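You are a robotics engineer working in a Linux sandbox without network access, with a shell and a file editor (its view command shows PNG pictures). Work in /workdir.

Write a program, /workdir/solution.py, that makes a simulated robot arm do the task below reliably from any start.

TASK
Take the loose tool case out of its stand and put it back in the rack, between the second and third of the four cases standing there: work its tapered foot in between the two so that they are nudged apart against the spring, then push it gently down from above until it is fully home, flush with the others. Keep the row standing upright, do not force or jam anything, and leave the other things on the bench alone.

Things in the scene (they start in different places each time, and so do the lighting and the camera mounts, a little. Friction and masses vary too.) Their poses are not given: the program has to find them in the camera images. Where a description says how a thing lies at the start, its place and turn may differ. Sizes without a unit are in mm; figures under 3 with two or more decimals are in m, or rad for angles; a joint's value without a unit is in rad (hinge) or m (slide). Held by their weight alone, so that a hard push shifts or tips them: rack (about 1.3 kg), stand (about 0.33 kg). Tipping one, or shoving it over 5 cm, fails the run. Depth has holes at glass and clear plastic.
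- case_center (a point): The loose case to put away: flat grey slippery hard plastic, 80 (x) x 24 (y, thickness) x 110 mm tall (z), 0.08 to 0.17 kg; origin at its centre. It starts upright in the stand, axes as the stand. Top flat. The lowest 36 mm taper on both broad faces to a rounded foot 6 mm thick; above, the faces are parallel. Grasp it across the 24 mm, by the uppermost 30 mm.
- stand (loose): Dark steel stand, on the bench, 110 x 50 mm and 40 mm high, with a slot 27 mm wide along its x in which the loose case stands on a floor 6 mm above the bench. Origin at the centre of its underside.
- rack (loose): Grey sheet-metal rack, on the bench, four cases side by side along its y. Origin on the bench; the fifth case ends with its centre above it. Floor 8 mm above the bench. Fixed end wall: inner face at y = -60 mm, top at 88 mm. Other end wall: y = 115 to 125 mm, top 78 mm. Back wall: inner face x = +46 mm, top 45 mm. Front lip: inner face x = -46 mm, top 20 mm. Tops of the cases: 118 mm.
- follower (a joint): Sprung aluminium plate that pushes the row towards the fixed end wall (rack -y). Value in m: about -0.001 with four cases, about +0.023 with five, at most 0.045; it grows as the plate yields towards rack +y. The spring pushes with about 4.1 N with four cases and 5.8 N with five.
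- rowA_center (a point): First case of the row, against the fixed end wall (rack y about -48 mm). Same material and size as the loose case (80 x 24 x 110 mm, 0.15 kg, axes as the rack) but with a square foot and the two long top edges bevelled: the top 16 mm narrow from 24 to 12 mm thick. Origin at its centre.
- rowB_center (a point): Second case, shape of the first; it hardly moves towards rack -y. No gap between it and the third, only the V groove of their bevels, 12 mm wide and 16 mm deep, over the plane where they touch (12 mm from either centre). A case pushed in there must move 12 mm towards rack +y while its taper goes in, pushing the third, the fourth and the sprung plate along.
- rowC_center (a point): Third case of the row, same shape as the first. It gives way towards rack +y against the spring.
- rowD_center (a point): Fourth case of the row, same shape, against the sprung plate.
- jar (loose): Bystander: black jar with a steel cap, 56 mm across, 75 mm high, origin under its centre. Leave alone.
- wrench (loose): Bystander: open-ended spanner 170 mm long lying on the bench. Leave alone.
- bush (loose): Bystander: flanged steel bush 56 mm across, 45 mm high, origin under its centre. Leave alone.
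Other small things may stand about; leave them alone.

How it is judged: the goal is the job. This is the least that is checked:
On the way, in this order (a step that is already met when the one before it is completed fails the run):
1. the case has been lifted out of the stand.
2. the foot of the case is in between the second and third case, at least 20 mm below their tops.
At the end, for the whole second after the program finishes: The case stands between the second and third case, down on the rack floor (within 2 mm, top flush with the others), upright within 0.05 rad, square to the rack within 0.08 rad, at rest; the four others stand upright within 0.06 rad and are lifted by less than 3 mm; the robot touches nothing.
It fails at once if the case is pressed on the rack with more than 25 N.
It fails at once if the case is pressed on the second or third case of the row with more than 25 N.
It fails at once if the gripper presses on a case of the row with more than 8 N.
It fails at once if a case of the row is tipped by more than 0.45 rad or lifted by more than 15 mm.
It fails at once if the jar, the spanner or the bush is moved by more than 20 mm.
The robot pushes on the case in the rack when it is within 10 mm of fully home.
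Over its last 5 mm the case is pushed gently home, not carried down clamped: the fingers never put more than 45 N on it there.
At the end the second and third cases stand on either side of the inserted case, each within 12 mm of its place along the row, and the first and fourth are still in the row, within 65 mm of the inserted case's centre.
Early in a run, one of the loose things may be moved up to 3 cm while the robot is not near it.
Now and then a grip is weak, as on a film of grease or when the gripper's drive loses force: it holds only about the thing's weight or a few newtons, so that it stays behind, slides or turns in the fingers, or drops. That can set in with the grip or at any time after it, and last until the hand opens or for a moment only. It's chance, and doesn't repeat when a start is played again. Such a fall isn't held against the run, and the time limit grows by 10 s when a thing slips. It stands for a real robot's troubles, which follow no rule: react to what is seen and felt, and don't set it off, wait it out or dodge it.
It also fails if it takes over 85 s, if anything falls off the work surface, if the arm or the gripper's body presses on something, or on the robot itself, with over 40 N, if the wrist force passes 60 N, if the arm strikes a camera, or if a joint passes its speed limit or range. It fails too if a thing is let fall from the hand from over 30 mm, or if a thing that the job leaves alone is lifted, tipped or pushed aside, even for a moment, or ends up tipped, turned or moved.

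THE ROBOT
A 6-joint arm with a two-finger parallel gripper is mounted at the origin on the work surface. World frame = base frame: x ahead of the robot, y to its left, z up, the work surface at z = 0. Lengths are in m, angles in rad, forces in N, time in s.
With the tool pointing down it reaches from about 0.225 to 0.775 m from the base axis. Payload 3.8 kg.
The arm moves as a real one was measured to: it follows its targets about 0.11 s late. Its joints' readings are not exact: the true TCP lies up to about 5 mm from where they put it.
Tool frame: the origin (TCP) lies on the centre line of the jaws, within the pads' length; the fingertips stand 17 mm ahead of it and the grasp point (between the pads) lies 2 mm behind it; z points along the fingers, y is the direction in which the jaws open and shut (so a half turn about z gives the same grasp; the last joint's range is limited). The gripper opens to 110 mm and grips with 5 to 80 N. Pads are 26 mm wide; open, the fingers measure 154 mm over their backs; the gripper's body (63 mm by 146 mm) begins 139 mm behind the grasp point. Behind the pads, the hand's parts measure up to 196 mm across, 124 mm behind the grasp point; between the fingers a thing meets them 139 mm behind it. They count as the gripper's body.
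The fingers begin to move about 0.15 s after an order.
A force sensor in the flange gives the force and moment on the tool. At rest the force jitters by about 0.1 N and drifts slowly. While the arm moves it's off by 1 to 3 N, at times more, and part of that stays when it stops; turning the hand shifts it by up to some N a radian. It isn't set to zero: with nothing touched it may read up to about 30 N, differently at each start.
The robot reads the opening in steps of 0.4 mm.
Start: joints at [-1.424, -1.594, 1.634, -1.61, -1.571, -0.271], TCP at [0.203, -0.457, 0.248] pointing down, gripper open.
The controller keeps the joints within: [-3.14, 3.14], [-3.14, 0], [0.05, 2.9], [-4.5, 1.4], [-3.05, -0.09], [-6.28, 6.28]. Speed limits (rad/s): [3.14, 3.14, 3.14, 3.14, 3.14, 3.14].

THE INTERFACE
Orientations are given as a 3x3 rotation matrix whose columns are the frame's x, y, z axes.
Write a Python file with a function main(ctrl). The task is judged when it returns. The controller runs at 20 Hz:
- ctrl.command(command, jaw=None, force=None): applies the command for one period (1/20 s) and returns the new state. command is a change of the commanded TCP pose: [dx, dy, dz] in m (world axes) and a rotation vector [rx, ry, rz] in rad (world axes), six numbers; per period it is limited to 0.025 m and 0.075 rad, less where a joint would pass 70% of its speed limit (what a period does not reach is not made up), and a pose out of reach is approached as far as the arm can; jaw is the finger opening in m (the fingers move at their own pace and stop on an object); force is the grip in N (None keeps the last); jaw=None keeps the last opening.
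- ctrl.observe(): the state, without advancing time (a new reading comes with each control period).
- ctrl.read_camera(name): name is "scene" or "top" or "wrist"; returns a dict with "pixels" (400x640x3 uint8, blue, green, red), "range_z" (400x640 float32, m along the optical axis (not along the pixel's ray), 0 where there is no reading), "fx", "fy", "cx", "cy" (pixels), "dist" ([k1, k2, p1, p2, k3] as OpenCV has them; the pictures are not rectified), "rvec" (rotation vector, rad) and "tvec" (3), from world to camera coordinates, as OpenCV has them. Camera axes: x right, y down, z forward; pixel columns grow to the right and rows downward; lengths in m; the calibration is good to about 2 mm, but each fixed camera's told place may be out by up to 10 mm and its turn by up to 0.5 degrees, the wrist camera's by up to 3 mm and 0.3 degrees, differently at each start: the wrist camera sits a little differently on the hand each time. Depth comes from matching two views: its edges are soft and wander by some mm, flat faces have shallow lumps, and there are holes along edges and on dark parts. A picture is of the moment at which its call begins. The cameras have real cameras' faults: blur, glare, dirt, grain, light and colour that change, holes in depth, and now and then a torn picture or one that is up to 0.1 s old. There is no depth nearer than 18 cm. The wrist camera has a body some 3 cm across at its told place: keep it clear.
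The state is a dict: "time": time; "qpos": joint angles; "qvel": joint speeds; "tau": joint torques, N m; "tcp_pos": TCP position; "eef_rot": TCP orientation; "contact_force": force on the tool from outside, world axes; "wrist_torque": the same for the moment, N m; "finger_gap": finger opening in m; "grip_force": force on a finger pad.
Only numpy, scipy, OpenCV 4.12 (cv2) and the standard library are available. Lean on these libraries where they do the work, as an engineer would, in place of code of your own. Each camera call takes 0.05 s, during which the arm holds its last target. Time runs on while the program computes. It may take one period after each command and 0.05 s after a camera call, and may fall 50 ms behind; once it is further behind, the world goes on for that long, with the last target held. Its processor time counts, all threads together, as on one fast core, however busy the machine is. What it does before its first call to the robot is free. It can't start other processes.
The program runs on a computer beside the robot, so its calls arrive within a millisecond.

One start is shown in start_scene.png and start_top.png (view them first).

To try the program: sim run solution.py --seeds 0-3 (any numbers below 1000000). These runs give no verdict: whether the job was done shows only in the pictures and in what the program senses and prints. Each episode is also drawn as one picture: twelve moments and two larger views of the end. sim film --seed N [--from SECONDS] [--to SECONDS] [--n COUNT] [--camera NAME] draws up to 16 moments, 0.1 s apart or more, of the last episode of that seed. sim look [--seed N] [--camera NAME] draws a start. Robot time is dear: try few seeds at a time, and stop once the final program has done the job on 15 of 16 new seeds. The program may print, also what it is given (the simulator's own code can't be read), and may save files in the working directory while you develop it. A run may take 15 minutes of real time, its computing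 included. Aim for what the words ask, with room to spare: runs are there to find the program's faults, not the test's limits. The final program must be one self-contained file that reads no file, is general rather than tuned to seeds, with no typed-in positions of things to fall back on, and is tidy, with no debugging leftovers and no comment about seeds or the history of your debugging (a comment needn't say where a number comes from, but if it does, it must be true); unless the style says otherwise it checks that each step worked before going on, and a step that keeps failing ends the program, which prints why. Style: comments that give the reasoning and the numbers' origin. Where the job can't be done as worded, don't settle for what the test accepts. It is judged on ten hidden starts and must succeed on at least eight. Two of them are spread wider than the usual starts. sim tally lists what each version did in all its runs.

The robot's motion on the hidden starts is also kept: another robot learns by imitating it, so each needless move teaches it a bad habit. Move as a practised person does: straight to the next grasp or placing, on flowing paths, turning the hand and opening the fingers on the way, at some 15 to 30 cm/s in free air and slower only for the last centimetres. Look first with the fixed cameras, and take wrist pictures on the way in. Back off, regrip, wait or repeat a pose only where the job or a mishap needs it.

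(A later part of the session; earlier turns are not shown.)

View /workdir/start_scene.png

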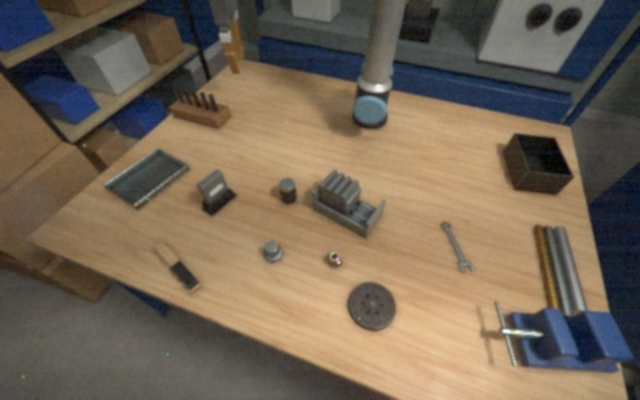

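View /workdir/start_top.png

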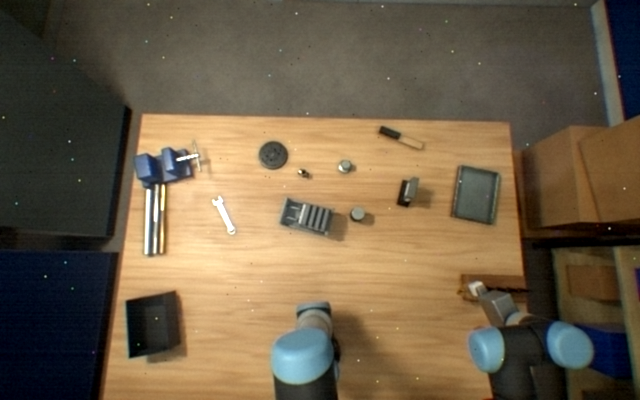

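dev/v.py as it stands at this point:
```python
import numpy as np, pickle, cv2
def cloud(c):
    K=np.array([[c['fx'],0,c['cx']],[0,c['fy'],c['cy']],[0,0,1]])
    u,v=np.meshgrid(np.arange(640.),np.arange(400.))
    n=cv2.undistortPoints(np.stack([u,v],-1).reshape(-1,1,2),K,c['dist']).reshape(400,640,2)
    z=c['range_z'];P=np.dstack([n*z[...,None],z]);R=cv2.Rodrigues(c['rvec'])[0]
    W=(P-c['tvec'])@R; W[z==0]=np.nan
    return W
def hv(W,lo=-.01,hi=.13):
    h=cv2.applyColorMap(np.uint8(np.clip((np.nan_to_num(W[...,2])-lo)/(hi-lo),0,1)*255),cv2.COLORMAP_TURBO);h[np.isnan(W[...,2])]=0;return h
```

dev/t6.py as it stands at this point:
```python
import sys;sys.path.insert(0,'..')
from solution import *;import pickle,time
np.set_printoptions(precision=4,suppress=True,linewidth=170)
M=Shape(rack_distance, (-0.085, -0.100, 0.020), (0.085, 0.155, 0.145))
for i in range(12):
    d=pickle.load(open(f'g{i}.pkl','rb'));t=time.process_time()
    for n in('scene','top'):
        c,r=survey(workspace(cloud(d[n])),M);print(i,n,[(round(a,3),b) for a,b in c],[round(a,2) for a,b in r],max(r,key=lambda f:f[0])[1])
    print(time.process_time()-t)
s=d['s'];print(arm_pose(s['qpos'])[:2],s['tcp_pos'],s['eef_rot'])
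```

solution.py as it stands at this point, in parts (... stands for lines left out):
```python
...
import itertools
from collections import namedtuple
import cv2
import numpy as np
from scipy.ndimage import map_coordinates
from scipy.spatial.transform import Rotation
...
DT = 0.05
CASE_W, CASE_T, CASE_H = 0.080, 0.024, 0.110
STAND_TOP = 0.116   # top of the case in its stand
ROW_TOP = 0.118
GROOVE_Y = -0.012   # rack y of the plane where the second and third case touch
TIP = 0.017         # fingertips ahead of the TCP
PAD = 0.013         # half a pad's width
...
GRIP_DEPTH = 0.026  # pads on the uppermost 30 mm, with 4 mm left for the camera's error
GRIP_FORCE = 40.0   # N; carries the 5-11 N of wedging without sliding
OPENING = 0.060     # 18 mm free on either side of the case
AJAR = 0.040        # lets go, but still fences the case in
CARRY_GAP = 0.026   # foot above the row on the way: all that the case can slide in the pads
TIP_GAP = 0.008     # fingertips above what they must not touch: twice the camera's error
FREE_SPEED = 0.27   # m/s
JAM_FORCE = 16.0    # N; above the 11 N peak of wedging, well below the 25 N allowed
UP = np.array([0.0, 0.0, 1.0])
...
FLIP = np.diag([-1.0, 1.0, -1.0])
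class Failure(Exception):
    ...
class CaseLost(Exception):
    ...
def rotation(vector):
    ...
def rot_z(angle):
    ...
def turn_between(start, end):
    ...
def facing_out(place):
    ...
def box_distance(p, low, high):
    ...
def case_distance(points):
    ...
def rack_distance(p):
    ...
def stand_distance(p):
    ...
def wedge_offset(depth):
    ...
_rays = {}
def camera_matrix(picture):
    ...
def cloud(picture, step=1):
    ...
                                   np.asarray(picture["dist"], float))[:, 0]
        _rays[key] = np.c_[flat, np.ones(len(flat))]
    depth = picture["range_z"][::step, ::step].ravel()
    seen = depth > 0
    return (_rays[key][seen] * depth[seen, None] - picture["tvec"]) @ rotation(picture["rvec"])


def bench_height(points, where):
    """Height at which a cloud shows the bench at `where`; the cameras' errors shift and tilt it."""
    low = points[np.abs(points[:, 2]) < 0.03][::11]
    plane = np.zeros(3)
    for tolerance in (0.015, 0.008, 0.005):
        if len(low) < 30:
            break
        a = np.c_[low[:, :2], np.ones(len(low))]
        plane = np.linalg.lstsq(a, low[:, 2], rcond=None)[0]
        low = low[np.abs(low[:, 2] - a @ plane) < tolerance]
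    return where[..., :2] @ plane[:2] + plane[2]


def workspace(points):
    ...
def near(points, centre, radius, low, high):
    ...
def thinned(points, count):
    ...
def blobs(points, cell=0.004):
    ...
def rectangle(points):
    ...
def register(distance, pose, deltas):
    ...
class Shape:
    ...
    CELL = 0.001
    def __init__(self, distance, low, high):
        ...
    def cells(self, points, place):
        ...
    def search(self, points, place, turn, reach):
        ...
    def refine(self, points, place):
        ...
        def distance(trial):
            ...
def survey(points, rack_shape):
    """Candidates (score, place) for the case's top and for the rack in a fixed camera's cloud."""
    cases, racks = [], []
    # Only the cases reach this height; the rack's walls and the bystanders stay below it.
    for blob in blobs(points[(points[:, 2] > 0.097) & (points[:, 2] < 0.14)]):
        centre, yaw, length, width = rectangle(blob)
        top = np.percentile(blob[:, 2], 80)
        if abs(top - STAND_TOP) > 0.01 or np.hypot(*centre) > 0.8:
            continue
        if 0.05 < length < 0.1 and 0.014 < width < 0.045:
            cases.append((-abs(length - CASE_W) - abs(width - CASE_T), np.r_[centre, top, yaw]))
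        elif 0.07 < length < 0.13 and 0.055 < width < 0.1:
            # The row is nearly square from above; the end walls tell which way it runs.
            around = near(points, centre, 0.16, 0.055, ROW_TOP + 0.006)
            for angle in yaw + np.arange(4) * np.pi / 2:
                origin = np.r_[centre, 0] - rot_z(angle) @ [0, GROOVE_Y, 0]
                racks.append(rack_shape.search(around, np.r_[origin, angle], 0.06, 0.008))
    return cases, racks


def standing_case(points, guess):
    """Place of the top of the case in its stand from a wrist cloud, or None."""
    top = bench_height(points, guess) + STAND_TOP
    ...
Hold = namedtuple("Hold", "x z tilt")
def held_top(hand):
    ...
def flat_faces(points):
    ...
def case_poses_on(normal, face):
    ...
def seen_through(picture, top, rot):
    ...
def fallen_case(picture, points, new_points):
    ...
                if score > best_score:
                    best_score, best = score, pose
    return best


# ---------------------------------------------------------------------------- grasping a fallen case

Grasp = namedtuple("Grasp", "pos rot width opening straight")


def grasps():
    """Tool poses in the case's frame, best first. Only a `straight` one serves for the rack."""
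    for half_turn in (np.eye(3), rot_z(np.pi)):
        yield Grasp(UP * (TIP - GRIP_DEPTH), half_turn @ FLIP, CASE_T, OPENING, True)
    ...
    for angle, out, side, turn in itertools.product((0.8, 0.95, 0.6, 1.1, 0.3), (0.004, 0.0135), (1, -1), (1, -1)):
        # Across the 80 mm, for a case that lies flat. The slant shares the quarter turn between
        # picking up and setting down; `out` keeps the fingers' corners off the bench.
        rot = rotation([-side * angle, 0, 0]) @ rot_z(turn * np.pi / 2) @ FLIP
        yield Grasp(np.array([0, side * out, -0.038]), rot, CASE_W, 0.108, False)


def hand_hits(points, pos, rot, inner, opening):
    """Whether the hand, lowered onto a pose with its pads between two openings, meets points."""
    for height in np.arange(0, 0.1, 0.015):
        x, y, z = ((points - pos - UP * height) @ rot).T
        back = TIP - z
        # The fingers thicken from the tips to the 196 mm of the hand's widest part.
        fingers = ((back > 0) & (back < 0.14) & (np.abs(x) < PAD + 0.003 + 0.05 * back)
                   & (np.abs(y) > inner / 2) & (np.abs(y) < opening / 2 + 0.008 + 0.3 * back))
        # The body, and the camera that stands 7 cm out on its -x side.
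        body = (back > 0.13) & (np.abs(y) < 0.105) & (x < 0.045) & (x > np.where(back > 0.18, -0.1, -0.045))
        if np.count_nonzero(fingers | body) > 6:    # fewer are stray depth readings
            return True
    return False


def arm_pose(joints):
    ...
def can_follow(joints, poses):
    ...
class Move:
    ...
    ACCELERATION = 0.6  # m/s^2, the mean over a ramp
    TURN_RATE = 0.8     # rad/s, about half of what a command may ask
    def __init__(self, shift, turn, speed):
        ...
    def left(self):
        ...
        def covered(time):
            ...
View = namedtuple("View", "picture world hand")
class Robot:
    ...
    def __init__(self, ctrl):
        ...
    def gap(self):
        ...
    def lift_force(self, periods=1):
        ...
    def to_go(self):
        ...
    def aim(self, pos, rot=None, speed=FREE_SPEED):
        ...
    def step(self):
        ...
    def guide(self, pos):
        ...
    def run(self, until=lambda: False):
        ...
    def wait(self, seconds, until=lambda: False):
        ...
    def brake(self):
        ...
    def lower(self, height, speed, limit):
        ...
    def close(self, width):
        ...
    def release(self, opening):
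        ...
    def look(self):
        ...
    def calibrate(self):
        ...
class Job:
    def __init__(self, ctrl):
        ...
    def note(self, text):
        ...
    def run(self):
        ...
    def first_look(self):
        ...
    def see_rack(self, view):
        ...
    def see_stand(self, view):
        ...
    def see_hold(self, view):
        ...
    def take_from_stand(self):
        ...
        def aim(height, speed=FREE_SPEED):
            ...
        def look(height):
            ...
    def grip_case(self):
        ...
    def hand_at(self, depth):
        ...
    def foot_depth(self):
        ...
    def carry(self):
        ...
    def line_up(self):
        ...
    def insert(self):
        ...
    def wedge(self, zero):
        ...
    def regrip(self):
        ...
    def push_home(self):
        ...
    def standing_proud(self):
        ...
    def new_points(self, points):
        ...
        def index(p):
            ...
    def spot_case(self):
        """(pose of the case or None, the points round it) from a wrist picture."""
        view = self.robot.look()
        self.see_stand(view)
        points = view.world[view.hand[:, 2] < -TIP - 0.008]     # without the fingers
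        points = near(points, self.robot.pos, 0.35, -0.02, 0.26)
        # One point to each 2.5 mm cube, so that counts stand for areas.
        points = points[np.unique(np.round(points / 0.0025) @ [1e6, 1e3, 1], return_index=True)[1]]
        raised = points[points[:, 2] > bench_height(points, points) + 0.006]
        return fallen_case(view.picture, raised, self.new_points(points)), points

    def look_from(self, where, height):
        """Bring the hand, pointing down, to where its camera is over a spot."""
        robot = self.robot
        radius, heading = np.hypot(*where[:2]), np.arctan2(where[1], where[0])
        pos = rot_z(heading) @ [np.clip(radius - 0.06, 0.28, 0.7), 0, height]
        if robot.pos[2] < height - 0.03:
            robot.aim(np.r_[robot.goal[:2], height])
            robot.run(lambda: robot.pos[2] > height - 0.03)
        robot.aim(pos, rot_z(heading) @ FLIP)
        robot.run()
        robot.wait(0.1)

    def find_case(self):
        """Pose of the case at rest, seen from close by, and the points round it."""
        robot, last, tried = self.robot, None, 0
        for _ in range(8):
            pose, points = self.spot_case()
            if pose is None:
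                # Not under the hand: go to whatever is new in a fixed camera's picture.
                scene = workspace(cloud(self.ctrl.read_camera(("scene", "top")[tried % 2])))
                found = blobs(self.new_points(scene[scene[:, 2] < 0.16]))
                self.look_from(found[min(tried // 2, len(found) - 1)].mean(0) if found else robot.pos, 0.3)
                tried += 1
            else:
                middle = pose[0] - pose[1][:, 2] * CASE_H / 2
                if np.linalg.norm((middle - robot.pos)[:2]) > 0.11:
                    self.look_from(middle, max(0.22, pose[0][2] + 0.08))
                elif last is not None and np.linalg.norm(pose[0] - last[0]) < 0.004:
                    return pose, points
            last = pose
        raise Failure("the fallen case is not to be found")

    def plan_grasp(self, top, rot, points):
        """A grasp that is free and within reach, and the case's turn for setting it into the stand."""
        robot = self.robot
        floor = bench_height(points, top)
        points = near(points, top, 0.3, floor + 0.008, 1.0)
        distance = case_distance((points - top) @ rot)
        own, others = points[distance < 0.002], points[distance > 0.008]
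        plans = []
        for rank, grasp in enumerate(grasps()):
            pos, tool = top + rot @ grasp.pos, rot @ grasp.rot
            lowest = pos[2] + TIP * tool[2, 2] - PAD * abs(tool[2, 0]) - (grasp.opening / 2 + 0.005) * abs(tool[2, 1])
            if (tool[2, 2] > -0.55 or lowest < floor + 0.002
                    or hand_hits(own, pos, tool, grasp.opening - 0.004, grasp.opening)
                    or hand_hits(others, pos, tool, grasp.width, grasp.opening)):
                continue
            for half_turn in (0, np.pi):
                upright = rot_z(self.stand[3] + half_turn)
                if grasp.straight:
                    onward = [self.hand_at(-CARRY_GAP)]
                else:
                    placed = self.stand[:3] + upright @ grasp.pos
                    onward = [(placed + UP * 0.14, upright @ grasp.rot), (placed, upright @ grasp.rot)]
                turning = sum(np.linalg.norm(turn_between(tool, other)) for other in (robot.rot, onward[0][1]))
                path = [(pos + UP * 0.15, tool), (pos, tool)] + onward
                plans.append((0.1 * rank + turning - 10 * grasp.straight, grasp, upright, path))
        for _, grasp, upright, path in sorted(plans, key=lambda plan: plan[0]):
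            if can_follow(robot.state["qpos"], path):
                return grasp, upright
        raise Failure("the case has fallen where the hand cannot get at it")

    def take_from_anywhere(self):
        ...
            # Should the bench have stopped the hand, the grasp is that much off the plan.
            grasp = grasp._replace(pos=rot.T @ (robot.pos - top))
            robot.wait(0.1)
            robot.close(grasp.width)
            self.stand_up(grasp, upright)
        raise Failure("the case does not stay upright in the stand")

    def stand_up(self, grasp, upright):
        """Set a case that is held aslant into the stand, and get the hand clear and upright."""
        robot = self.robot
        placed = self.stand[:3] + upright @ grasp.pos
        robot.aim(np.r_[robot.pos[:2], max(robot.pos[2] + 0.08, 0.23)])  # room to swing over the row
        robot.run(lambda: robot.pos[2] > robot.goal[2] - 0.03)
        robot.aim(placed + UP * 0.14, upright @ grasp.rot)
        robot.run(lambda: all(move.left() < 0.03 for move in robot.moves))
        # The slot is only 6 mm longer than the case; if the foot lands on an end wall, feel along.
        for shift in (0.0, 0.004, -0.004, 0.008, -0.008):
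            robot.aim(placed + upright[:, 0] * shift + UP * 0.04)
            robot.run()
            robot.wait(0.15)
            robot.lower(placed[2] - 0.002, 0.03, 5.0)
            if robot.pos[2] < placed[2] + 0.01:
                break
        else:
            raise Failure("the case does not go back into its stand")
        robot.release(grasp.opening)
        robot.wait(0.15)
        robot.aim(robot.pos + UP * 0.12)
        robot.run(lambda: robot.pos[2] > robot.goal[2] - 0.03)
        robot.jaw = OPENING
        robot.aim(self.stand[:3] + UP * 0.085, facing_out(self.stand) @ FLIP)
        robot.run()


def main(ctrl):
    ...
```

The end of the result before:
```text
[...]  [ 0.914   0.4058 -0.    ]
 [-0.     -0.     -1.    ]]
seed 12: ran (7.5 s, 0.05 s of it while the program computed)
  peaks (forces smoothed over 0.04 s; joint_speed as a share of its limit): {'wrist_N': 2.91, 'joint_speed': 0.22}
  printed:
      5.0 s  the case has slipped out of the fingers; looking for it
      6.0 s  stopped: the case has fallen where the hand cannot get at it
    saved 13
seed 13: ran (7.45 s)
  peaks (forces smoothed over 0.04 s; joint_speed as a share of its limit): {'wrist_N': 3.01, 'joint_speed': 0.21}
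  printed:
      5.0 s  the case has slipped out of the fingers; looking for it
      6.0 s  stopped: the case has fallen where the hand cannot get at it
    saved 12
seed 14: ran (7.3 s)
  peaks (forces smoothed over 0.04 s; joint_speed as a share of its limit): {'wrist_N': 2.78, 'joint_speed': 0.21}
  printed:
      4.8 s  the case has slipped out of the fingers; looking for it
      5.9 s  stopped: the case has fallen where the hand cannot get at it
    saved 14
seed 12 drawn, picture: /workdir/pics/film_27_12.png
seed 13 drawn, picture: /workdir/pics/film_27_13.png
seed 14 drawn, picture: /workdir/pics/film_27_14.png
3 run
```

```bash
cd /workdir/dev; cat > lastp.py <<'E'
from v import *
import sys
T=[]
for a in sys.argv[1:]:
    r,i=(a.split(':')+['-1'])[:2]
    log,pics=pickle.load(open(f'r{r}.pkl','rb'));pics=[p for p in pics if p[0]=='wrist']
    n,st,p=pics[int(i)];im=p['pixels'].copy();cv2.putText(im,f"r{r} {i} t={st['time']:.2f}",(5,20),0,.6,(0,255,0),2)
    T.append(np.hstack([im,hv(cloud(p),0,.16)]))
cv2.imwrite('a.png',np.vstack(T))
E
python3 lastp.py 12 13 14
```

View /workdir/dev/a.png

View /workdir/pics/film_27_12.png

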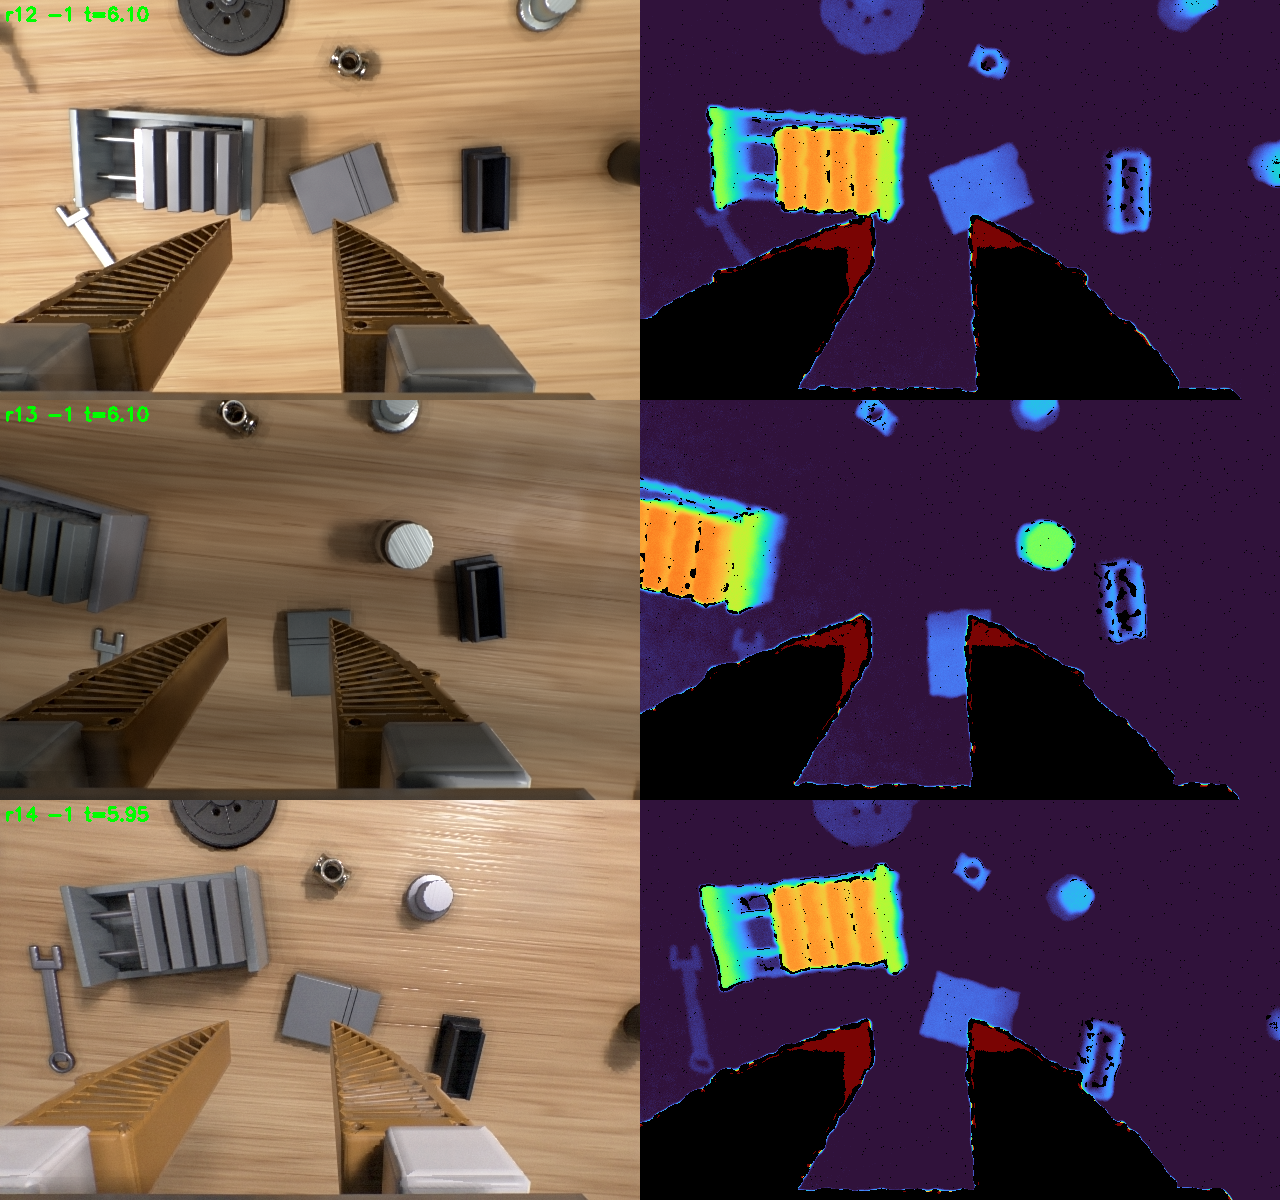

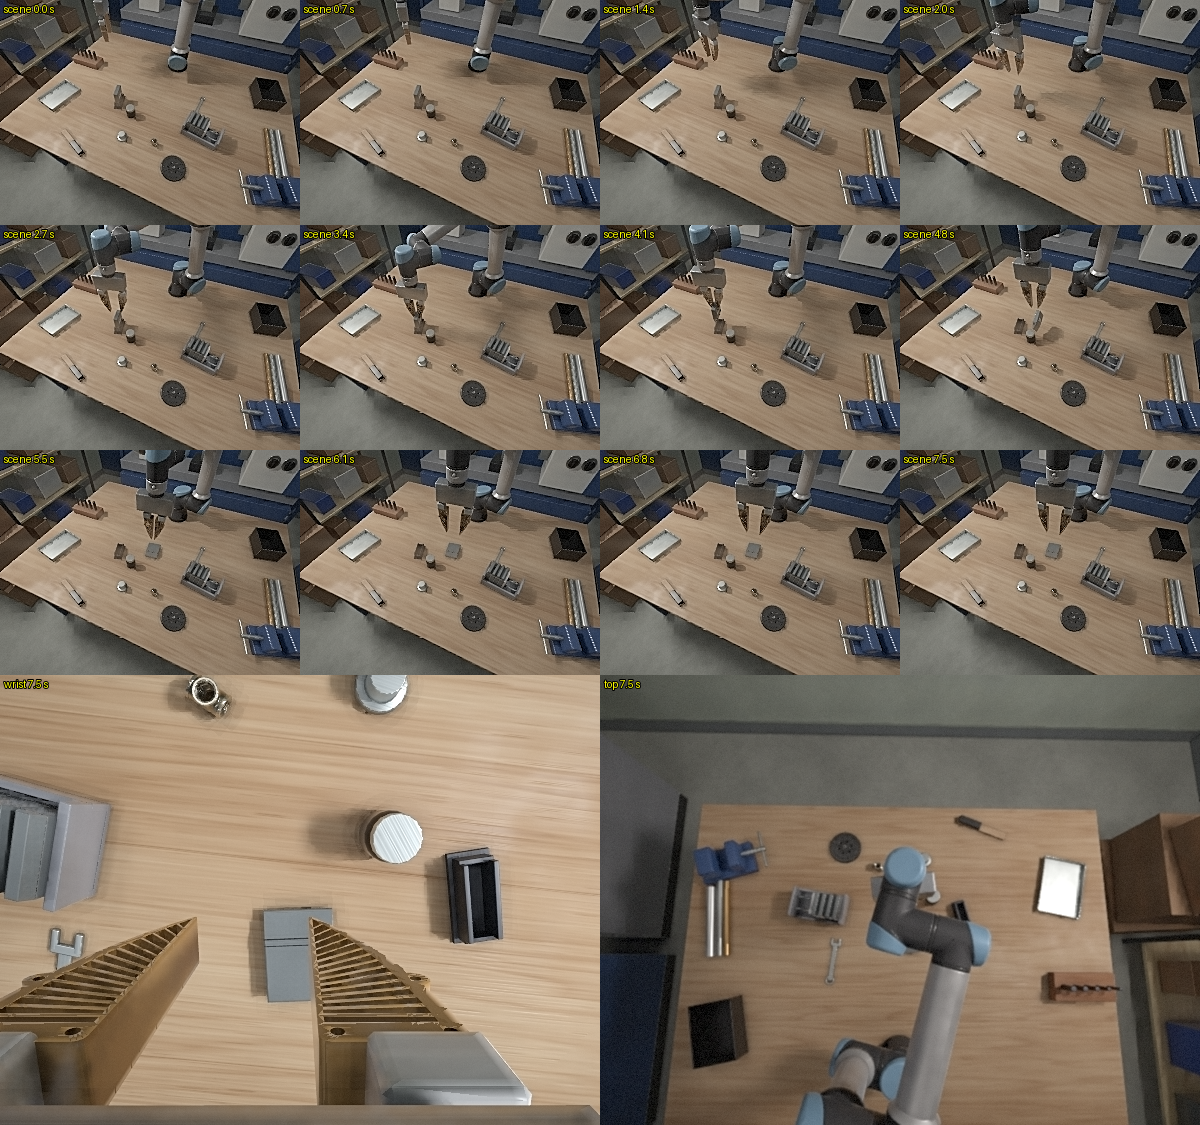

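```bash
cd /workdir/dev; cat > rp.py <<'E'
import sys;sys.path.insert(0,'..')
import solution as S
from solution import *;import pickle,time
np.set_printoptions(precision=4,suppress=True,linewidth=170)
class Replay:
    def __init__(s,r): s.log,s.pics=pickle.load(open(f'r{r}.pkl','rb'));s.i=s.j=0
    def observe(s): return s.pics[0][1]
    def command(s,*a,**k): s.i+=1;return s.log[s.i-1][3]
    def read_camera(s,n): s.j+=1;assert s.pics[s.j-1][0]==n;return s.pics[s.j-1][2]
E
cat > t7.py <<'E'
from rp import *
def pg(self,top,rot,points):
    floor=bench_height(points,top);print('pose',top,floor,'\n',rot,self.stand)
    L=(points-top)@rot;L=L[(abs(L[:,0])<.03)&(L[:,2]<.02)&(L[:,2]>-.13)]
    print([round(np.median(L[abs(L[:,2]-z)<.003,1])*1e3,1) for z in np.arange(.01,-.125,-.008)])
    points = near(points, top, 0.3, floor + 0.008, 1.0)
    distance = case_distance((points - top) @ rot)
    own, others = points[distance < 0.002], points[distance > 0.008]
    for k,g in enumerate(grasps()):
        pos, tool = top + rot @ g.pos, rot @ g.rot
        lowest = pos[2] + TIP * tool[2, 2] - PAD * abs(tool[2, 0]) - (g.opening / 2 + 0.005) * abs(tool[2, 1])
        if tool[2,2]<-.55: print(k,round(lowest-floor,4),hand_hits(own,pos,tool,g.opening-.004,g.opening),hand_hits(others,pos,tool,g.width,g.opening),can_follow(self.robot.state['qpos'],[(pos+UP*.15,tool),(pos,tool)]))
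    raise Failure('x')
Job.plan_grasp=pg
for r in sys.argv[1:]: main(Replay(r))
E
python3 t7.py 12 13 14
```

```text
  5.0 s  the case has slipped out of the fingers; looking for it
pose [0.5247 0.1537 0.0102] -0.0013742306199944427 
 [[-0.9534  0.0025 -0.3016]
 [-0.3016 -0.0019  0.9534]
 [ 0.0018  1.      0.0026]] [ 0.527  -0.0784  0.1135 -3.1524]
[np.float64(-11.6), np.float64(-2.0), np.float64(11.5), np.float64(11.8), np.float64(11.9), np.float64(12.5), np.float64(12.1), np.float64(11.8), np.float64(12.0), np.float64(12.1), np.float64(12.4), np.float64(11.2), np.float64(8.9), np.float64(7.1), np.float64(4.5), np.float64(-2.5), np.float64(-12.2)]
14 -0.0059 False True True
15 -0.0059 False True True
18 0.0036 False True True
19 0.0036 False True True
22 -0.006 False True True
23 -0.006 False True True
26 0.0035 False True True
27 0.0035 False True True
30 -0.005 False True True
31 -0.005 False True True
34 0.0045 False True True
35 0.0045 False True True
38 -0.0057 False True True
39 -0.0057 False True True
42 0.0038 False True True
43 0.0038 False True True
  6.0 s  stopped: x
  5.0 s  the case has slipped out of the fingers; looking for it
pose [ 0.4701 -0.0198  0.0041] -0.0016562041832324768 
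 [[-0.1406  0.1202  0.9827]
 [ 0.9901  0.0178  0.1395]
 [-0.0007  0.9926 -0.1216]] [ 0.5067 -0.2293  0.1119 -2.8699]
[np.float64(-4.9), np.float64(-0.8), np.float64(9.9), np.float64(11.7), np.float64(12.9), np.float64(13.7), np.float64(14.1), np.float64(13.0), np.float64(11.9), np.float64(11.2), np.float64(10.4), np.float64(9.5), np.float64(8.1), np.float64(7.5), np.float64(6.5), np.float64(1.6), np.float64(-13.7)]
14 -0.0065 False True True
15 -0.0065 False True True
18 0.003 False True True
19 0.003 False True True
22 -0.007 False True True
23 -0.007 False True True
26 0.0024 False True True
27 0.0024 False True True
38 -0.007 False True True
39 -0.007 False True True
42 0.0024 False True True
43 0.0024 False True True
  6.0 s  stopped: x
  4.8 s  the case has slipped out of the fingers; looking for it
pose [0.5268 0.127  0.0085] -0.0034939370683872402 
 [[-0.9839  0.0122  0.1782]
 [ 0.178  -0.0149  0.9839]
 [ 0.0147  0.9998  0.0125]] [ 0.4697 -0.0966  0.1106  3.0877]
[np.float64(-12.5), np.float64(-6.1), np.float64(11.7), np.float64(12.0), np.float64(12.4), np.float64(12.3), np.float64(12.2), np.float64(12.1), np.float64(12.3), np.float64(12.4), np.float64(12.5), np.float64(11.8), np.float64(8.9), np.float64(7.3), np.float64(4.6), np.float64(-2.5), np.float64(-11.6)]
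14 -0.0066 False True True
15 -0.0066 False True True
18 0.0029 False True True
19 0.0029 False True True
22 -0.0067 False True True
23 -0.0067 False True True
26 0.0028 False True True
27 0.0028 False True True
30 -0.0057 False True True
31 -0.0057 False True True
34 0.0038 False True True
35 0.0038 False True True
38 -0.0063 False True True
39 -0.0063 False True True
42 0.0032 False True True
43 0.0032 False True True
  5.9 s  stopped: x
```

```bash
cd /workdir; python3 - <<'E'
s=open('solution.py').read()
def rep(a,b):
    global s
    assert s.count(a)==1,a
    s=s.replace(a,b)
rep('''def bench_height(''','''def without_edges(picture):
    """The picture without the readings smeared across depth steps, which hang in mid-air."""
    depth, window = picture["range_z"], np.ones((5, 5), np.uint8)
    step = cv2.dilate(depth, window) - cv2.erode(np.where(depth > 0, depth, np.float32(9)), window)
    return dict(picture, range_z=np.where(step < 0.010, depth, 0))


def bench_height(''')
rep('''            # The row is nearly square from above; the end walls tell which way it runs.
            around = near(points, centre, 0.16, 0.055, ROW_TOP + 0.006)
            for angle in yaw + np.arange(4) * np.pi / 2:
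                origin = np.r_[centre, 0] - rot_z(angle) @ [0, GROOVE_Y, 0]
                racks.append(rack_shape.search(around, np.r_[origin, angle], 0.06, 0.008))
''','''            around = near(points, centre, 0.16, 0.055, ROW_TOP + 0.006)
            for angle in yaw + np.arange(4) * np.pi / 2:
                origin = np.r_[centre, 0] - rot_z(angle) @ [0, GROOVE_Y, 0]
                score, place = rack_shape.search(around, np.r_[origin, angle], 0.06, 0.008)
                # The row looks much the same from either end. The far end wall tells them apart,
                # scored by how much of its length is there, so that the jar cannot pass for it.
                x, y, _ = ((near(points, centre, 0.17, 0.035, 0.09) - place[:3]) @ rot_z(place[3])).T
                wall = np.histogram(x[np.abs(y - 0.12) < 0.012], 10, (-0.05, 0.05))[0]
                racks.append((score + np.mean(wall > 0), place))
''')
rep('''        """(pose of the case or None, the points round it) from a wrist picture."""
        view = self.robot.look()
        self.see_stand(view)
        points = view.world[view.hand[:, 2] < -TIP - 0.008]     # without the fingers
        points = near(points, self.robot.pos, 0.35, -0.02, 0.26)
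''','''        """(pose of the case or None, the solid points round it) from a wrist picture."""
        view = self.robot.look()
        self.see_stand(view)
        ceiling = self.robot.pos[2] - TIP - 0.008   # leaves the fingers out
        points = near(view.world, self.robot.pos, 0.35, -0.02, ceiling)
        solid = near(cloud(without_edges(view.picture), 2), self.robot.pos, 0.45, -0.02, ceiling)
''')
rep("self.new_points(points)), points","self.new_points(points)), solid")
rep('''                if np.linalg.norm((middle - robot.pos)[:2]) > 0.11:
                    self.look_from(middle, max(0.22, pose[0][2] + 0.08))
''','''                # A standing case shows between the fingers; a lying one is partly hidden by them.
                shows = (np.linalg.norm((middle - robot.pos)[:2]) < 0.06 if pose[1][2, 2] > 0.9 else False)
                if not shows and (looked_at is None or np.linalg.norm(middle - looked_at) > 0.04):
                    self.look_from(middle, max(0.22, pose[0][2] + 0.08))
                    looked_at, pose = middle, None
'''.replace("(np.linalg.norm((middle - robot.pos)[:2]) < 0.06 if pose[1][2, 2] > 0.9 else False)","pose[1][2, 2] > 0.9 and np.linalg.norm((middle - robot.pos)[:2]) < 0.06"))
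rep('''        robot, last, tried = self.robot, None, 0
        for _ in range(8):''','''        robot, last, looked_at, tried = self.robot, None, None, 0
        for _ in range(10):''')
rep('''                tried += 1
''','''                looked_at, tried = None, tried + 1
''')
open('solution.py','w').write(s)
E
cd dev; python3 t6.py | grep -E "scene|top" | sed 's/np.float..//g; s/\[((.*\]))\]//' | cut -c1-150; cd ..;  (cat solution.py dev/rec.py dev/fault.py; echo "TRIGGER=lambda d,st: np.hypot(d[0],d[1])>0.03; HOLD=6") > dev/x.py; sim run dev/x.py --seeds 12-14
```

```text
0 scene  [(0.45), (1.72), (0.48), (0.61)] [0.6232 0.2199 0.     0.2   ]
0 top  [(0.39), (1.63), (0.41), (0.58)] [0.6127 0.2331 0.     0.22  ]
1 scene  [(0.53), (0.63), (0.49), (1.67)] [0.45   0.186  0.     6.0524]
1 top  [(0.43), (0.52), (0.42), (1.59)] [0.4628 0.1921 0.     6.0524]
2 scene  [(0.49), (0.65), (0.47), (1.7)] [0.5533 0.1877 0.     6.0724]
2 top  [(0.38), (0.51), (0.38), (1.58)] [0.5556 0.188  0.     6.0124]
3 scene  [(0.54), (0.64), (0.51), (1.71)] [0.4553 0.259  0.     6.2124]
3 top  [(0.4), (0.52), (0.4), (1.61)] [0.4581 0.2634 0.     6.1724]
4 scene  [(0.48), (0.63), (0.46), (1.69)] [0.4973 0.2112 0.     6.0924]
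4 top  [(0.37), (0.5), (0.36), (1.58)] [0.5144 0.207  0.     6.0524]
5 scene  [(0.42), (1.26), (0.39), (1.61)] [0.4952 0.019  0.     6.3324]
5 top  [(0.36), (1.51), (0.36), (1.11)] [0.4928 0.0134 0.     0.04  ]
6 scene  [(0.5), (0.62), (0.48), (1.67)] [0.6155 0.0979 0.     6.2724]
6 top  [(0.4), (1.56), (0.4), (0.49)] [ 0.6055  0.0971  0.     -0.06  ]
7 scene  [(0.42), (1.71), (0.45), (0.62)] [0.5924 0.1372 0.     0.12  ]
7 top  [(0.42), (1.5), (0.42), (0.58)] [0.6146 0.1378 0.     0.04  ]
8 scene  [(0.46), (1.7), (0.49), (0.61)] [0.5314 0.1925 0.     0.12  ]
8 top  [(0.41), (1.61), (0.41), (0.54)] [0.5285 0.1891 0.     0.1   ]
9 scene  [(0.46), (0.6), (0.44), (1.69)] [0.5509 0.2646 0.     6.0924]
9 top  [(0.38), (0.52), (0.4), (1.62)] [0.5523 0.2559 0.     6.2124]
10 scene  [(0.46), (0.7), (0.55), (1.66)] [0.6186 0.0136 0.     6.1124]
10 top  [(0.37), (0.63), (0.68), (1.57)] [0.6206 0.0059 0.     6.0724]
11 scene  [(0.5), (0.6), (0.46), (1.64)] [0.4188 0.2397 0.     6.0524]
11 top  [(0.41), (0.5), (0.42), (1.6)] [0.4103 0.2476 0.     6.1524]
seed 12: ran (34.22 s, 0.17 s of it while the program computed)
  peaks (forces smoothed over 0.04 s; joint_speed as a share of its limit): {'wrist_N': 16.67, 'joint_speed': 0.35}
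  printed:
      5.0 s  the case has slipped out of the fingers; looking for it
     10.4 s  the case has toppled; standing it up in the stand
     32.9 s  the case is home, its top +0.1 mm from the others'
    saved 17
seed 13: ran (8.57 s, 0.07 s of it while the program computed)
  peaks (forces smoothed over 0.04 s; joint_speed as a share of its limit): {'wrist_N': 3.01, 'joint_speed': 0.27}
  printed:
      5.0 s  the case has slipped out of the fingers; looking for it
      7.1 s  stopped: the case has fallen where the hand cannot get at it
    saved 15
seed 14: ran (8.5 s, 0.05 s of it while the program computed)
  peaks (forces smoothed over 0.04 s; joint_speed as a share of its limit): {'wrist_N': 2.78, 'joint_speed': 0.28}
  printed:
      4.8 s  the case has slipped out of the fingers; looking for it
      7.0 s  stopped: the case has fallen where the hand cannot get at it
    saved 16
seed 12 drawn, picture: /workdir/pics/film_30_12.png
seed 13 drawn, picture: /workdir/pics/film_30_13.png
seed 14 drawn, picture: /workdir/pics/film_30_14.png
3 run
```

```bash
cd /workdir; sim film --seed 12 --from 8 --to 24 --n 16; cd dev; sed -i 's/,can_follow(self.robot.state\[.qpos.\],\[(pos+UP\*.15,tool),(pos,tool)\]))/,can_follow(self.robot.state["qpos"],[(pos+UP*.15,tool),(pos,tool)]),[[can_follow(self.robot.state["qpos"],[(pos+UP*.15,tool),(pos,tool),(pos+UP*.2,tool),(self.stand[:3]+U@g.pos+UP*.14,U@g.rot)]),can_follow(self.robot.state["qpos"],[(pos+UP*.15,tool),(pos,tool),(self.stand[:3]+U@g.pos+UP*.14,U@g.rot)])] for U in(rot_z(self.stand[3]),rot_z(self.stand[3]+np.pi))])/; /print(\[round/d' t7.py; python3 t7.py 15 16
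```

```text
picture: /workdir/pics/part_0_12.png
  5.0 s  the case has slipped out of the fingers; looking for it
pose [0.5259 0.1528 0.0111] -0.0011116462882791028 
 [[-0.9571  0.0074 -0.2898]
 [-0.2899 -0.0071  0.957 ]
 [ 0.005   0.9999  0.0089]] [ 0.5275 -0.0792  0.1137 -3.1252]
14 -0.0057 False True True [[True, True], [True, True]]
15 -0.0057 False True True [[True, True], [True, True]]
18 0.0038 False True True [[True, True], [True, True]]
19 0.0038 False True True [[True, True], [True, True]]
22 -0.0058 False True True [[True, True], [True, True]]
23 -0.0058 False True True [[True, True], [True, True]]
26 0.0037 False True True [[True, True], [True, True]]
27 0.0037 False True True [[True, True], [True, True]]
30 -0.0048 False True True [[True, True], [True, True]]
31 -0.0048 False True True [[True, True], [True, True]]
34 0.0047 False True True [[True, True], [True, True]]
35 0.0047 False True True [[True, True], [True, True]]
38 -0.0054 False True True [[True, True], [True, True]]
39 -0.0054 False True True [[True, True], [True, True]]
42 0.0041 False True True [[True, True], [True, True]]
43 0.0041 False True True [[True, True], [True, True]]
  7.1 s  stopped: x
  4.8 s  the case has slipped out of the fingers; looking for it
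pose [0.5269 0.1276 0.0089] -0.0030755203778712135 
 [[-0.9872  0.0047  0.1593]
 [ 0.1593 -0.0069  0.9872]
 [ 0.0058  1.      0.0061]] [ 0.4694 -0.0969  0.111   3.0782]
14 -0.0059 False True True [[True, True], [True, True]]
15 -0.0059 False True True [[True, True], [True, True]]
18 0.0036 False True True [[True, True], [True, True]]
19 0.0036 False True True [[True, True], [True, True]]
22 -0.006 False True True [[True, True], [True, True]]
23 -0.006 False True True [[True, True], [True, True]]
26 0.0035 False True True [[True, True], [True, True]]
27 0.0035 False True True [[True, True], [True, True]]
30 -0.005 False True True [[True, True], [True, True]]
31 -0.005 False True True [[True, True], [True, True]]
34 0.0045 False True True [[True, True], [True, True]]
35 0.0045 False True True [[True, True], [True, True]]
38 -0.0056 False True True [[True, True], [True, True]]
39 -0.0056 False True True [[True, True], [True, True]]
42 0.0039 False True True [[True, True], [True, True]]
43 0.0039 False True True [[True, True], [True, True]]
  7.0 s  stopped: x
```

View /workdir/pics/part_0_12.png

```bash
cd /workdir/dev; python3 lastp.py 15 16
```

View /workdir/dev/a.png

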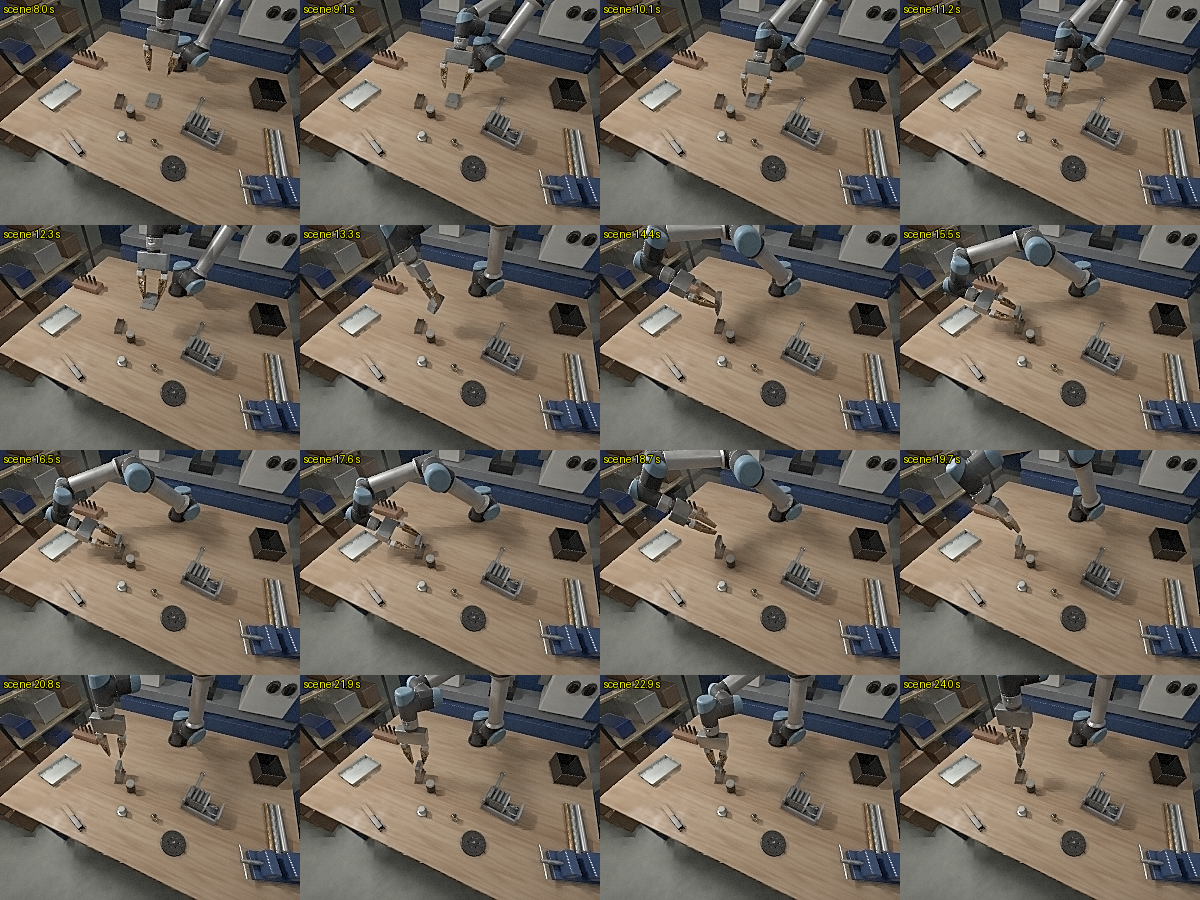

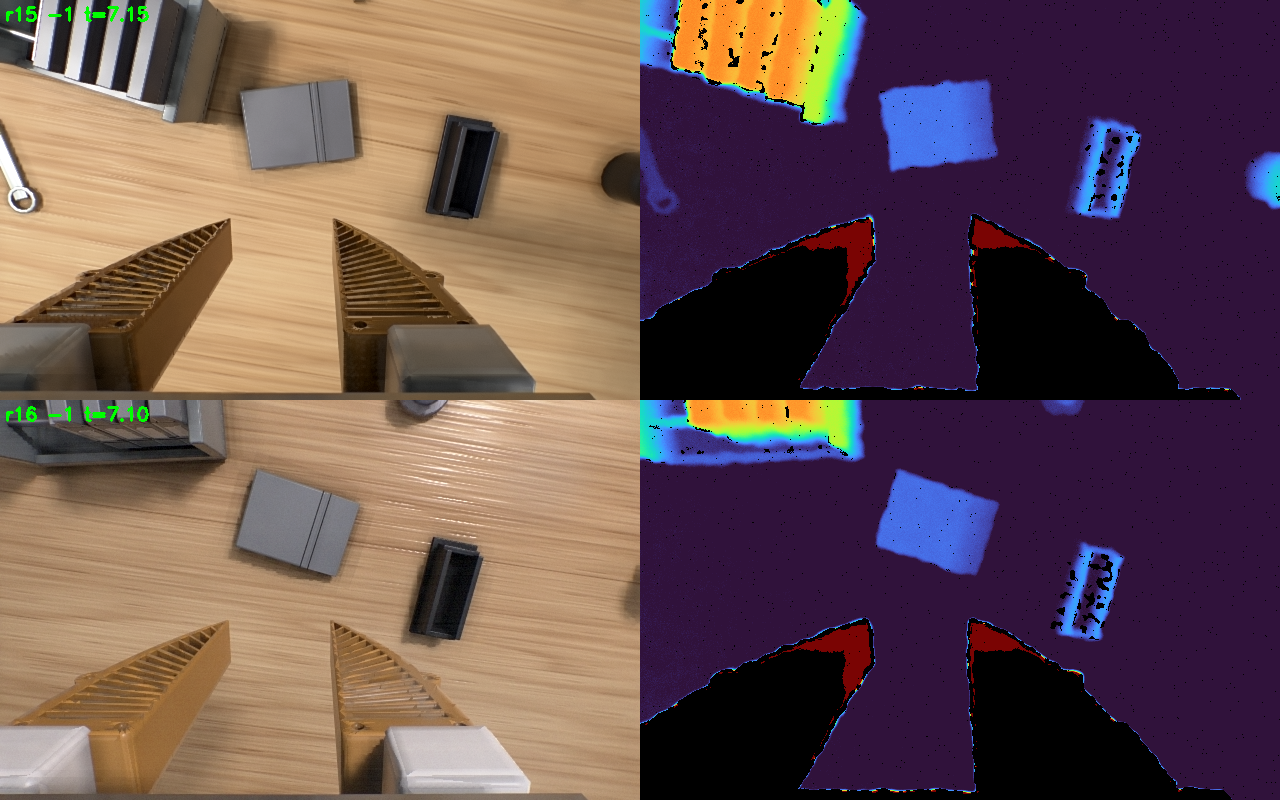

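```bash
cd /workdir; python3 - <<'E'
s=open('solution.py').read()
def rep(a,b):
    global s
    assert s.count(a)==1,a
    s=s.replace(a,b)
a=s.index('Grasp = namedtuple');b=s.index('def hand_hits')
s=s[:a]+'''Grasp = namedtuple("Grasp", "pos rot width opening straight")    # a tool pose in the case's frame
Site = namedtuple("Site", "floor own others")   # bench height, the case's points (its frame), obstacles


def cross_grasp(side, turn, angle, out, down):
    """Across the 80 mm, from one broad face, at `angle` to the case's long axis."""
    rot = rotation([-side * angle, 0, 0]) @ rot_z(turn * np.pi / 2) @ FLIP
    return Grasp(np.array([0, side * out, -down]), rot, CASE_W, 0.108, False)


def raising_grasps():
    """Grasps in which the case can be held upright, best first. Only `straight` ones serve for the rack."""
    for half_turn in (0, np.pi):
        yield Grasp(UP * (TIP - GRIP_DEPTH), rot_z(half_turn) @ FLIP, CASE_T, OPENING, True)
    for angle, side, half_turn in itertools.product((0.8, 0.5, 1.0), (1, -1), (0, np.pi)):
        # Over a top corner, for a case that rests on its narrow side.
        rot = rotation([0, side * angle, 0]) @ rot_z(half_turn) @ FLIP
        yield Grasp(np.array([side * 0.022, 0, -0.014]), rot, CASE_T, OPENING, False)
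    for angle, out, side, turn in itertools.product((0.8, 0.95, 0.6, 1.1, 0.3), (0.004, 0.0135), (1, -1), (1, -1)):
        # For a case that lies flat. The slant shares the quarter turn between picking up and
        # setting down; the larger `out` keeps the fingers' corners off the bench.
        yield cross_grasp(side, turn, angle, out, 0.038)


def shifting_grasps():
    """Grasps square to a broad face: they need the least room, but cannot stand the case up."""
    for down, angle, side, turn in itertools.product((0.05, 0.025, 0.07), (1.57, 1.95, 2.3), (1, -1), (1, -1)):
        yield cross_grasp(side, turn, angle, 0.009 if angle < 1.6 else 0.0135, down)


def tool_pose(grasp, top, rot):
    return top + rot @ grasp.pos, rot @ grasp.rot


def is_free(grasp, top, rot, site):
    """Whether the hand can come down onto a grasp without meeting the bench, the case or anything else."""
    pos, tool = tool_pose(grasp, top, rot)
    lowest = pos[2] + TIP * tool[2, 2] - PAD * abs(tool[2, 0]) - (grasp.opening / 2 + 0.005) * abs(tool[2, 1])
    return (tool[2, 2] < -0.55 and lowest > site.floor + 0.002
            and not hand_hits(site.own @ rot.T + top, pos, tool, grasp.opening - 0.004, grasp.opening)
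            and not hand_hits(site.others, pos, tool, grasp.width, grasp.opening))


'''+s[b:]
a=s.index('    def plan_grasp');b=s.index('    def stand_up')
s=s[:a]+'''    def plan_raising(self, top, rot, site):
        """(a grasp that is free and within reach, the case's turn in the stand), or None."""
        robot, plans = self.robot, []
        for rank, grasp in enumerate(raising_grasps()):
            if not is_free(grasp, top, rot, site):
                continue
            pos, tool = tool_pose(grasp, top, rot)
            for upright in (rot_z(self.stand[3]), rot_z(self.stand[3] + np.pi)):
                if grasp.straight:
                    onward = [self.hand_at(-CARRY_GAP)]
                else:
                    onward = [tool_pose(grasp, self.stand[:3] + UP * height, upright) for height in (0.14, 0)]
                turning = sum(np.linalg.norm(turn_between(tool, other)) for other in (robot.rot, onward[0][1]))
                path = [(pos + UP * 0.15, tool), (pos, tool), (pos + UP * 0.15, tool)] + onward
                plans.append((0.1 * rank + turning - 10 * grasp.straight, grasp, upright, path))
        for _, grasp, upright, path in sorted(plans, key=lambda plan: plan[0]):
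            if can_follow(robot.state["qpos"], path):
                return grasp, upright
        return None

    def plan_shifting(self, top, rot, site, points):
        """(a grasp, a pose in the open in which the case can be laid and then raised), or None."""
        robot = self.robot
        side = np.copysign(1, rot[2, 1])
        heading = np.arctan2(rot[1, 2], rot[0, 2])
        grasps = [grasp for grasp in shifting_grasps() if is_free(grasp, top, rot, site)]
        grasps.sort(key=lambda grasp: np.linalg.norm(turn_between(robot.rot, rot @ grasp.rot)) > np.pi / 2)
        steps = np.mgrid[-0.2:0.21:0.04, -0.2:0.21:0.04].reshape(2, -1).T
        spots = (top - rot[:, 2] * CASE_H / 2)[:2] + steps[np.argsort(np.linalg.norm(steps, axis=1))]
        # Open means seen, and empty as far out as the case and the open fingers reach.
        spots = [spot for spot in spots if len(near(site.others, spot, 0.09, -1, 1)) < 5
                 and len(near(points, spot, 0.09, -1, 1)) > 2500]
        for spot, turn in itertools.product(spots[:4], (0, 0.8, -0.8, 1.6, -1.6, 2.4, -2.4)):
            z = rot_z(heading + turn)[:, 0]
            laid = (np.r_[spot, site.floor + CASE_T / 2] + z * CASE_H / 2,
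                    np.c_[np.cross(side * UP, z), side * UP, z])
            if not grasps or self.plan_raising(*laid, site) is None:
                continue
            for grasp in grasps:
                path = [tool_pose(grasp, pose[0] + UP * height, pose[1])
                        for pose in ((top, rot), laid) for height in (0.15, 0, 0.15)]
                if is_free(grasp, *laid, site) and can_follow(robot.state["qpos"], path):
                    return grasp, laid
        return None

    def take_from_anywhere(self):
        """End with the case held by its top, wherever and however it has come to lie."""
        robot = self.robot
        self.hold = Hold(0.0, GRIP_DEPTH - TIP, 0.0)
        robot.holding = None
        robot.brake()
        robot.release(max(OPENING, robot.gap + 0.02))
        robot.aim(np.r_[robot.pos[:2], max(robot.pos[2] + 0.04, STAND_TOP + 0.07)])
        robot.run()
        for _ in range(4):
            (top, rot), points = self.find_case()
            if rot[2, 2] > np.cos(0.1):     # so small a lean is as likely an error of the fit
                rot = rot_z(np.arctan2(rot[1, 0], rot[0, 0]))
            floor = bench_height(points, top)
            raised = points[points[:, 2] > floor + 0.004]
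            local = (raised - top) @ rot
            site = Site(floor, local[case_distance(local) < 0.002], raised[case_distance(local) > 0.008])
            plan = self.plan_raising(top, rot, site)
            if plan and plan[0].straight:
                self.take(plan[0], top, rot)
                return
            if plan:
                self.note("the case has toppled; standing it up in the stand")
                self.stand_up(self.take(plan[0], top, rot), plan[1])
                continue
            plan = self.plan_shifting(top, rot, site, points)
            if plan is None:
                raise Failure("the case has fallen where the hand cannot get at it")
            self.note("the case lies hemmed in; laying it in the open")
            self.lay_down(self.take(plan[0], top, rot), *plan[1])
        raise Failure("the case does not stay upright in the stand")

    def swing_to(self, pos, rot, height):
        """Go to above a pose, at a height that clears everything on the bench while the hand turns."""
        robot = self.robot
        if robot.pos[2] < height - 0.03:
            robot.aim(np.r_[robot.goal[:2], height])
            robot.run(lambda: robot.pos[2] > height - 0.03)
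        robot.aim(np.r_[pos[:2], height], rot)
        robot.run(lambda: all(move.left() < 0.03 for move in robot.moves))

    def take(self, grasp, top, rot):
        """Come down onto a grasp and close. Returns it as made: the bench may stop the hand early."""
        robot = self.robot
        pos, tool = tool_pose(grasp, top, rot)
        robot.jaw = grasp.opening
        self.swing_to(pos, tool, max(pos[2] + 0.065, 0.18))
        robot.aim(pos + UP * 0.03)
        robot.run()
        robot.lower(pos[2], 0.05, 8.0)
        robot.close(grasp.width)
        return grasp._replace(pos=rot.T @ (robot.pos - top))

    def lay_down(self, grasp, top, rot):
        robot = self.robot
        pos, tool = tool_pose(grasp, top, rot)
        self.swing_to(pos, tool, max(robot.pos[2] + 0.04, 0.2))
        robot.aim(pos + UP * 0.015)
        robot.run()
        robot.wait(0.15)
        robot.lower(pos[2] - 0.002, 0.03, 5.0)
        robot.release(grasp.opening)
        self.look_from(pos, 0.22)

'''+s[b:]
rep('''        placed = self.stand[:3] + upright @ grasp.pos
        robot.aim(np.r_[robot.pos[:2], max(robot.pos[2] + 0.08, 0.23)])  # room to swing over the row
        robot.run(lambda: robot.pos[2] > robot.goal[2] - 0.03)
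        robot.aim(placed + UP * 0.14, upright @ grasp.rot)
        robot.run(lambda: all(move.left() < 0.03 for move in robot.moves))
''','''        placed, tool = tool_pose(grasp, self.stand[:3], upright)
        self.swing_to(placed, tool, max(robot.pos[2] + 0.08, 0.23))
''')
rep('''        if robot.pos[2] < height - 0.03:
            robot.aim(np.r_[robot.goal[:2], height])
            robot.run(lambda: robot.pos[2] > height - 0.03)
        robot.aim(pos, rot_z(heading) @ FLIP)
        robot.run()
''','''        self.swing_to(pos, rot_z(heading) @ FLIP, height)
        robot.run()
''')
rep("robot.release(max(OPENING, robot.gap + 0.02))","robot.release(min(max(OPENING, robot.gap + 0.02), 0.11))")
open('solution.py','w').write(s)
E
(cat solution.py dev/rec.py dev/fault.py; echo "TRIGGER=lambda d,st: np.hypot(d[0],d[1])>0.03; HOLD=6") > dev/x.py; sim run dev/x.py --seeds 13-15
```

```text
seed 13: ran (47.0 s, 0.3 s of it while the program computed)
  peaks (forces smoothed over 0.04 s; joint_speed as a share of its limit): {'wrist_N': 29.72, 'joint_speed': 0.32}
  printed:
      5.0 s  the case has slipped out of the fingers; looking for it
      7.2 s  the case lies hemmed in; laying it in the open
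     17.8 s  the case has toppled; standing it up in the stand
     45.6 s  the case is home, its top +0.3 mm from the others'
    saved 20
seed 14: ran (48.03 s, 0.33 s of it while the program computed)
  peaks (forces smoothed over 0.04 s; joint_speed as a share of its limit): {'wrist_N': 19.23, 'joint_speed': 0.3}
  printed:
      4.8 s  the case has slipped out of the fingers; looking for it
      7.0 s  the case lies hemmed in; laying it in the open
     20.0 s  the case has toppled; standing it up in the stand
     46.7 s  the case is home, its top +0.1 mm from the others'
    saved 19
seed 15: ran (34.34 s, 0.19 s of it while the program computed)
  peaks (forces smoothed over 0.04 s; joint_speed as a share of its limit): {'wrist_N': 20.34, 'joint_speed': 0.34}
  printed:
      5.0 s  the case has slipped out of the fingers; looking for it
      7.3 s  the case has toppled; standing it up in the stand
     33.0 s  the case is home, its top +0.1 mm from the others'
    saved 18
seed 13 drawn, picture: /workdir/pics/film_33_13.png
seed 14 drawn, picture: /workdir/pics/film_33_14.png
seed 15 drawn, picture: /workdir/pics/film_33_15.png
3 run
```

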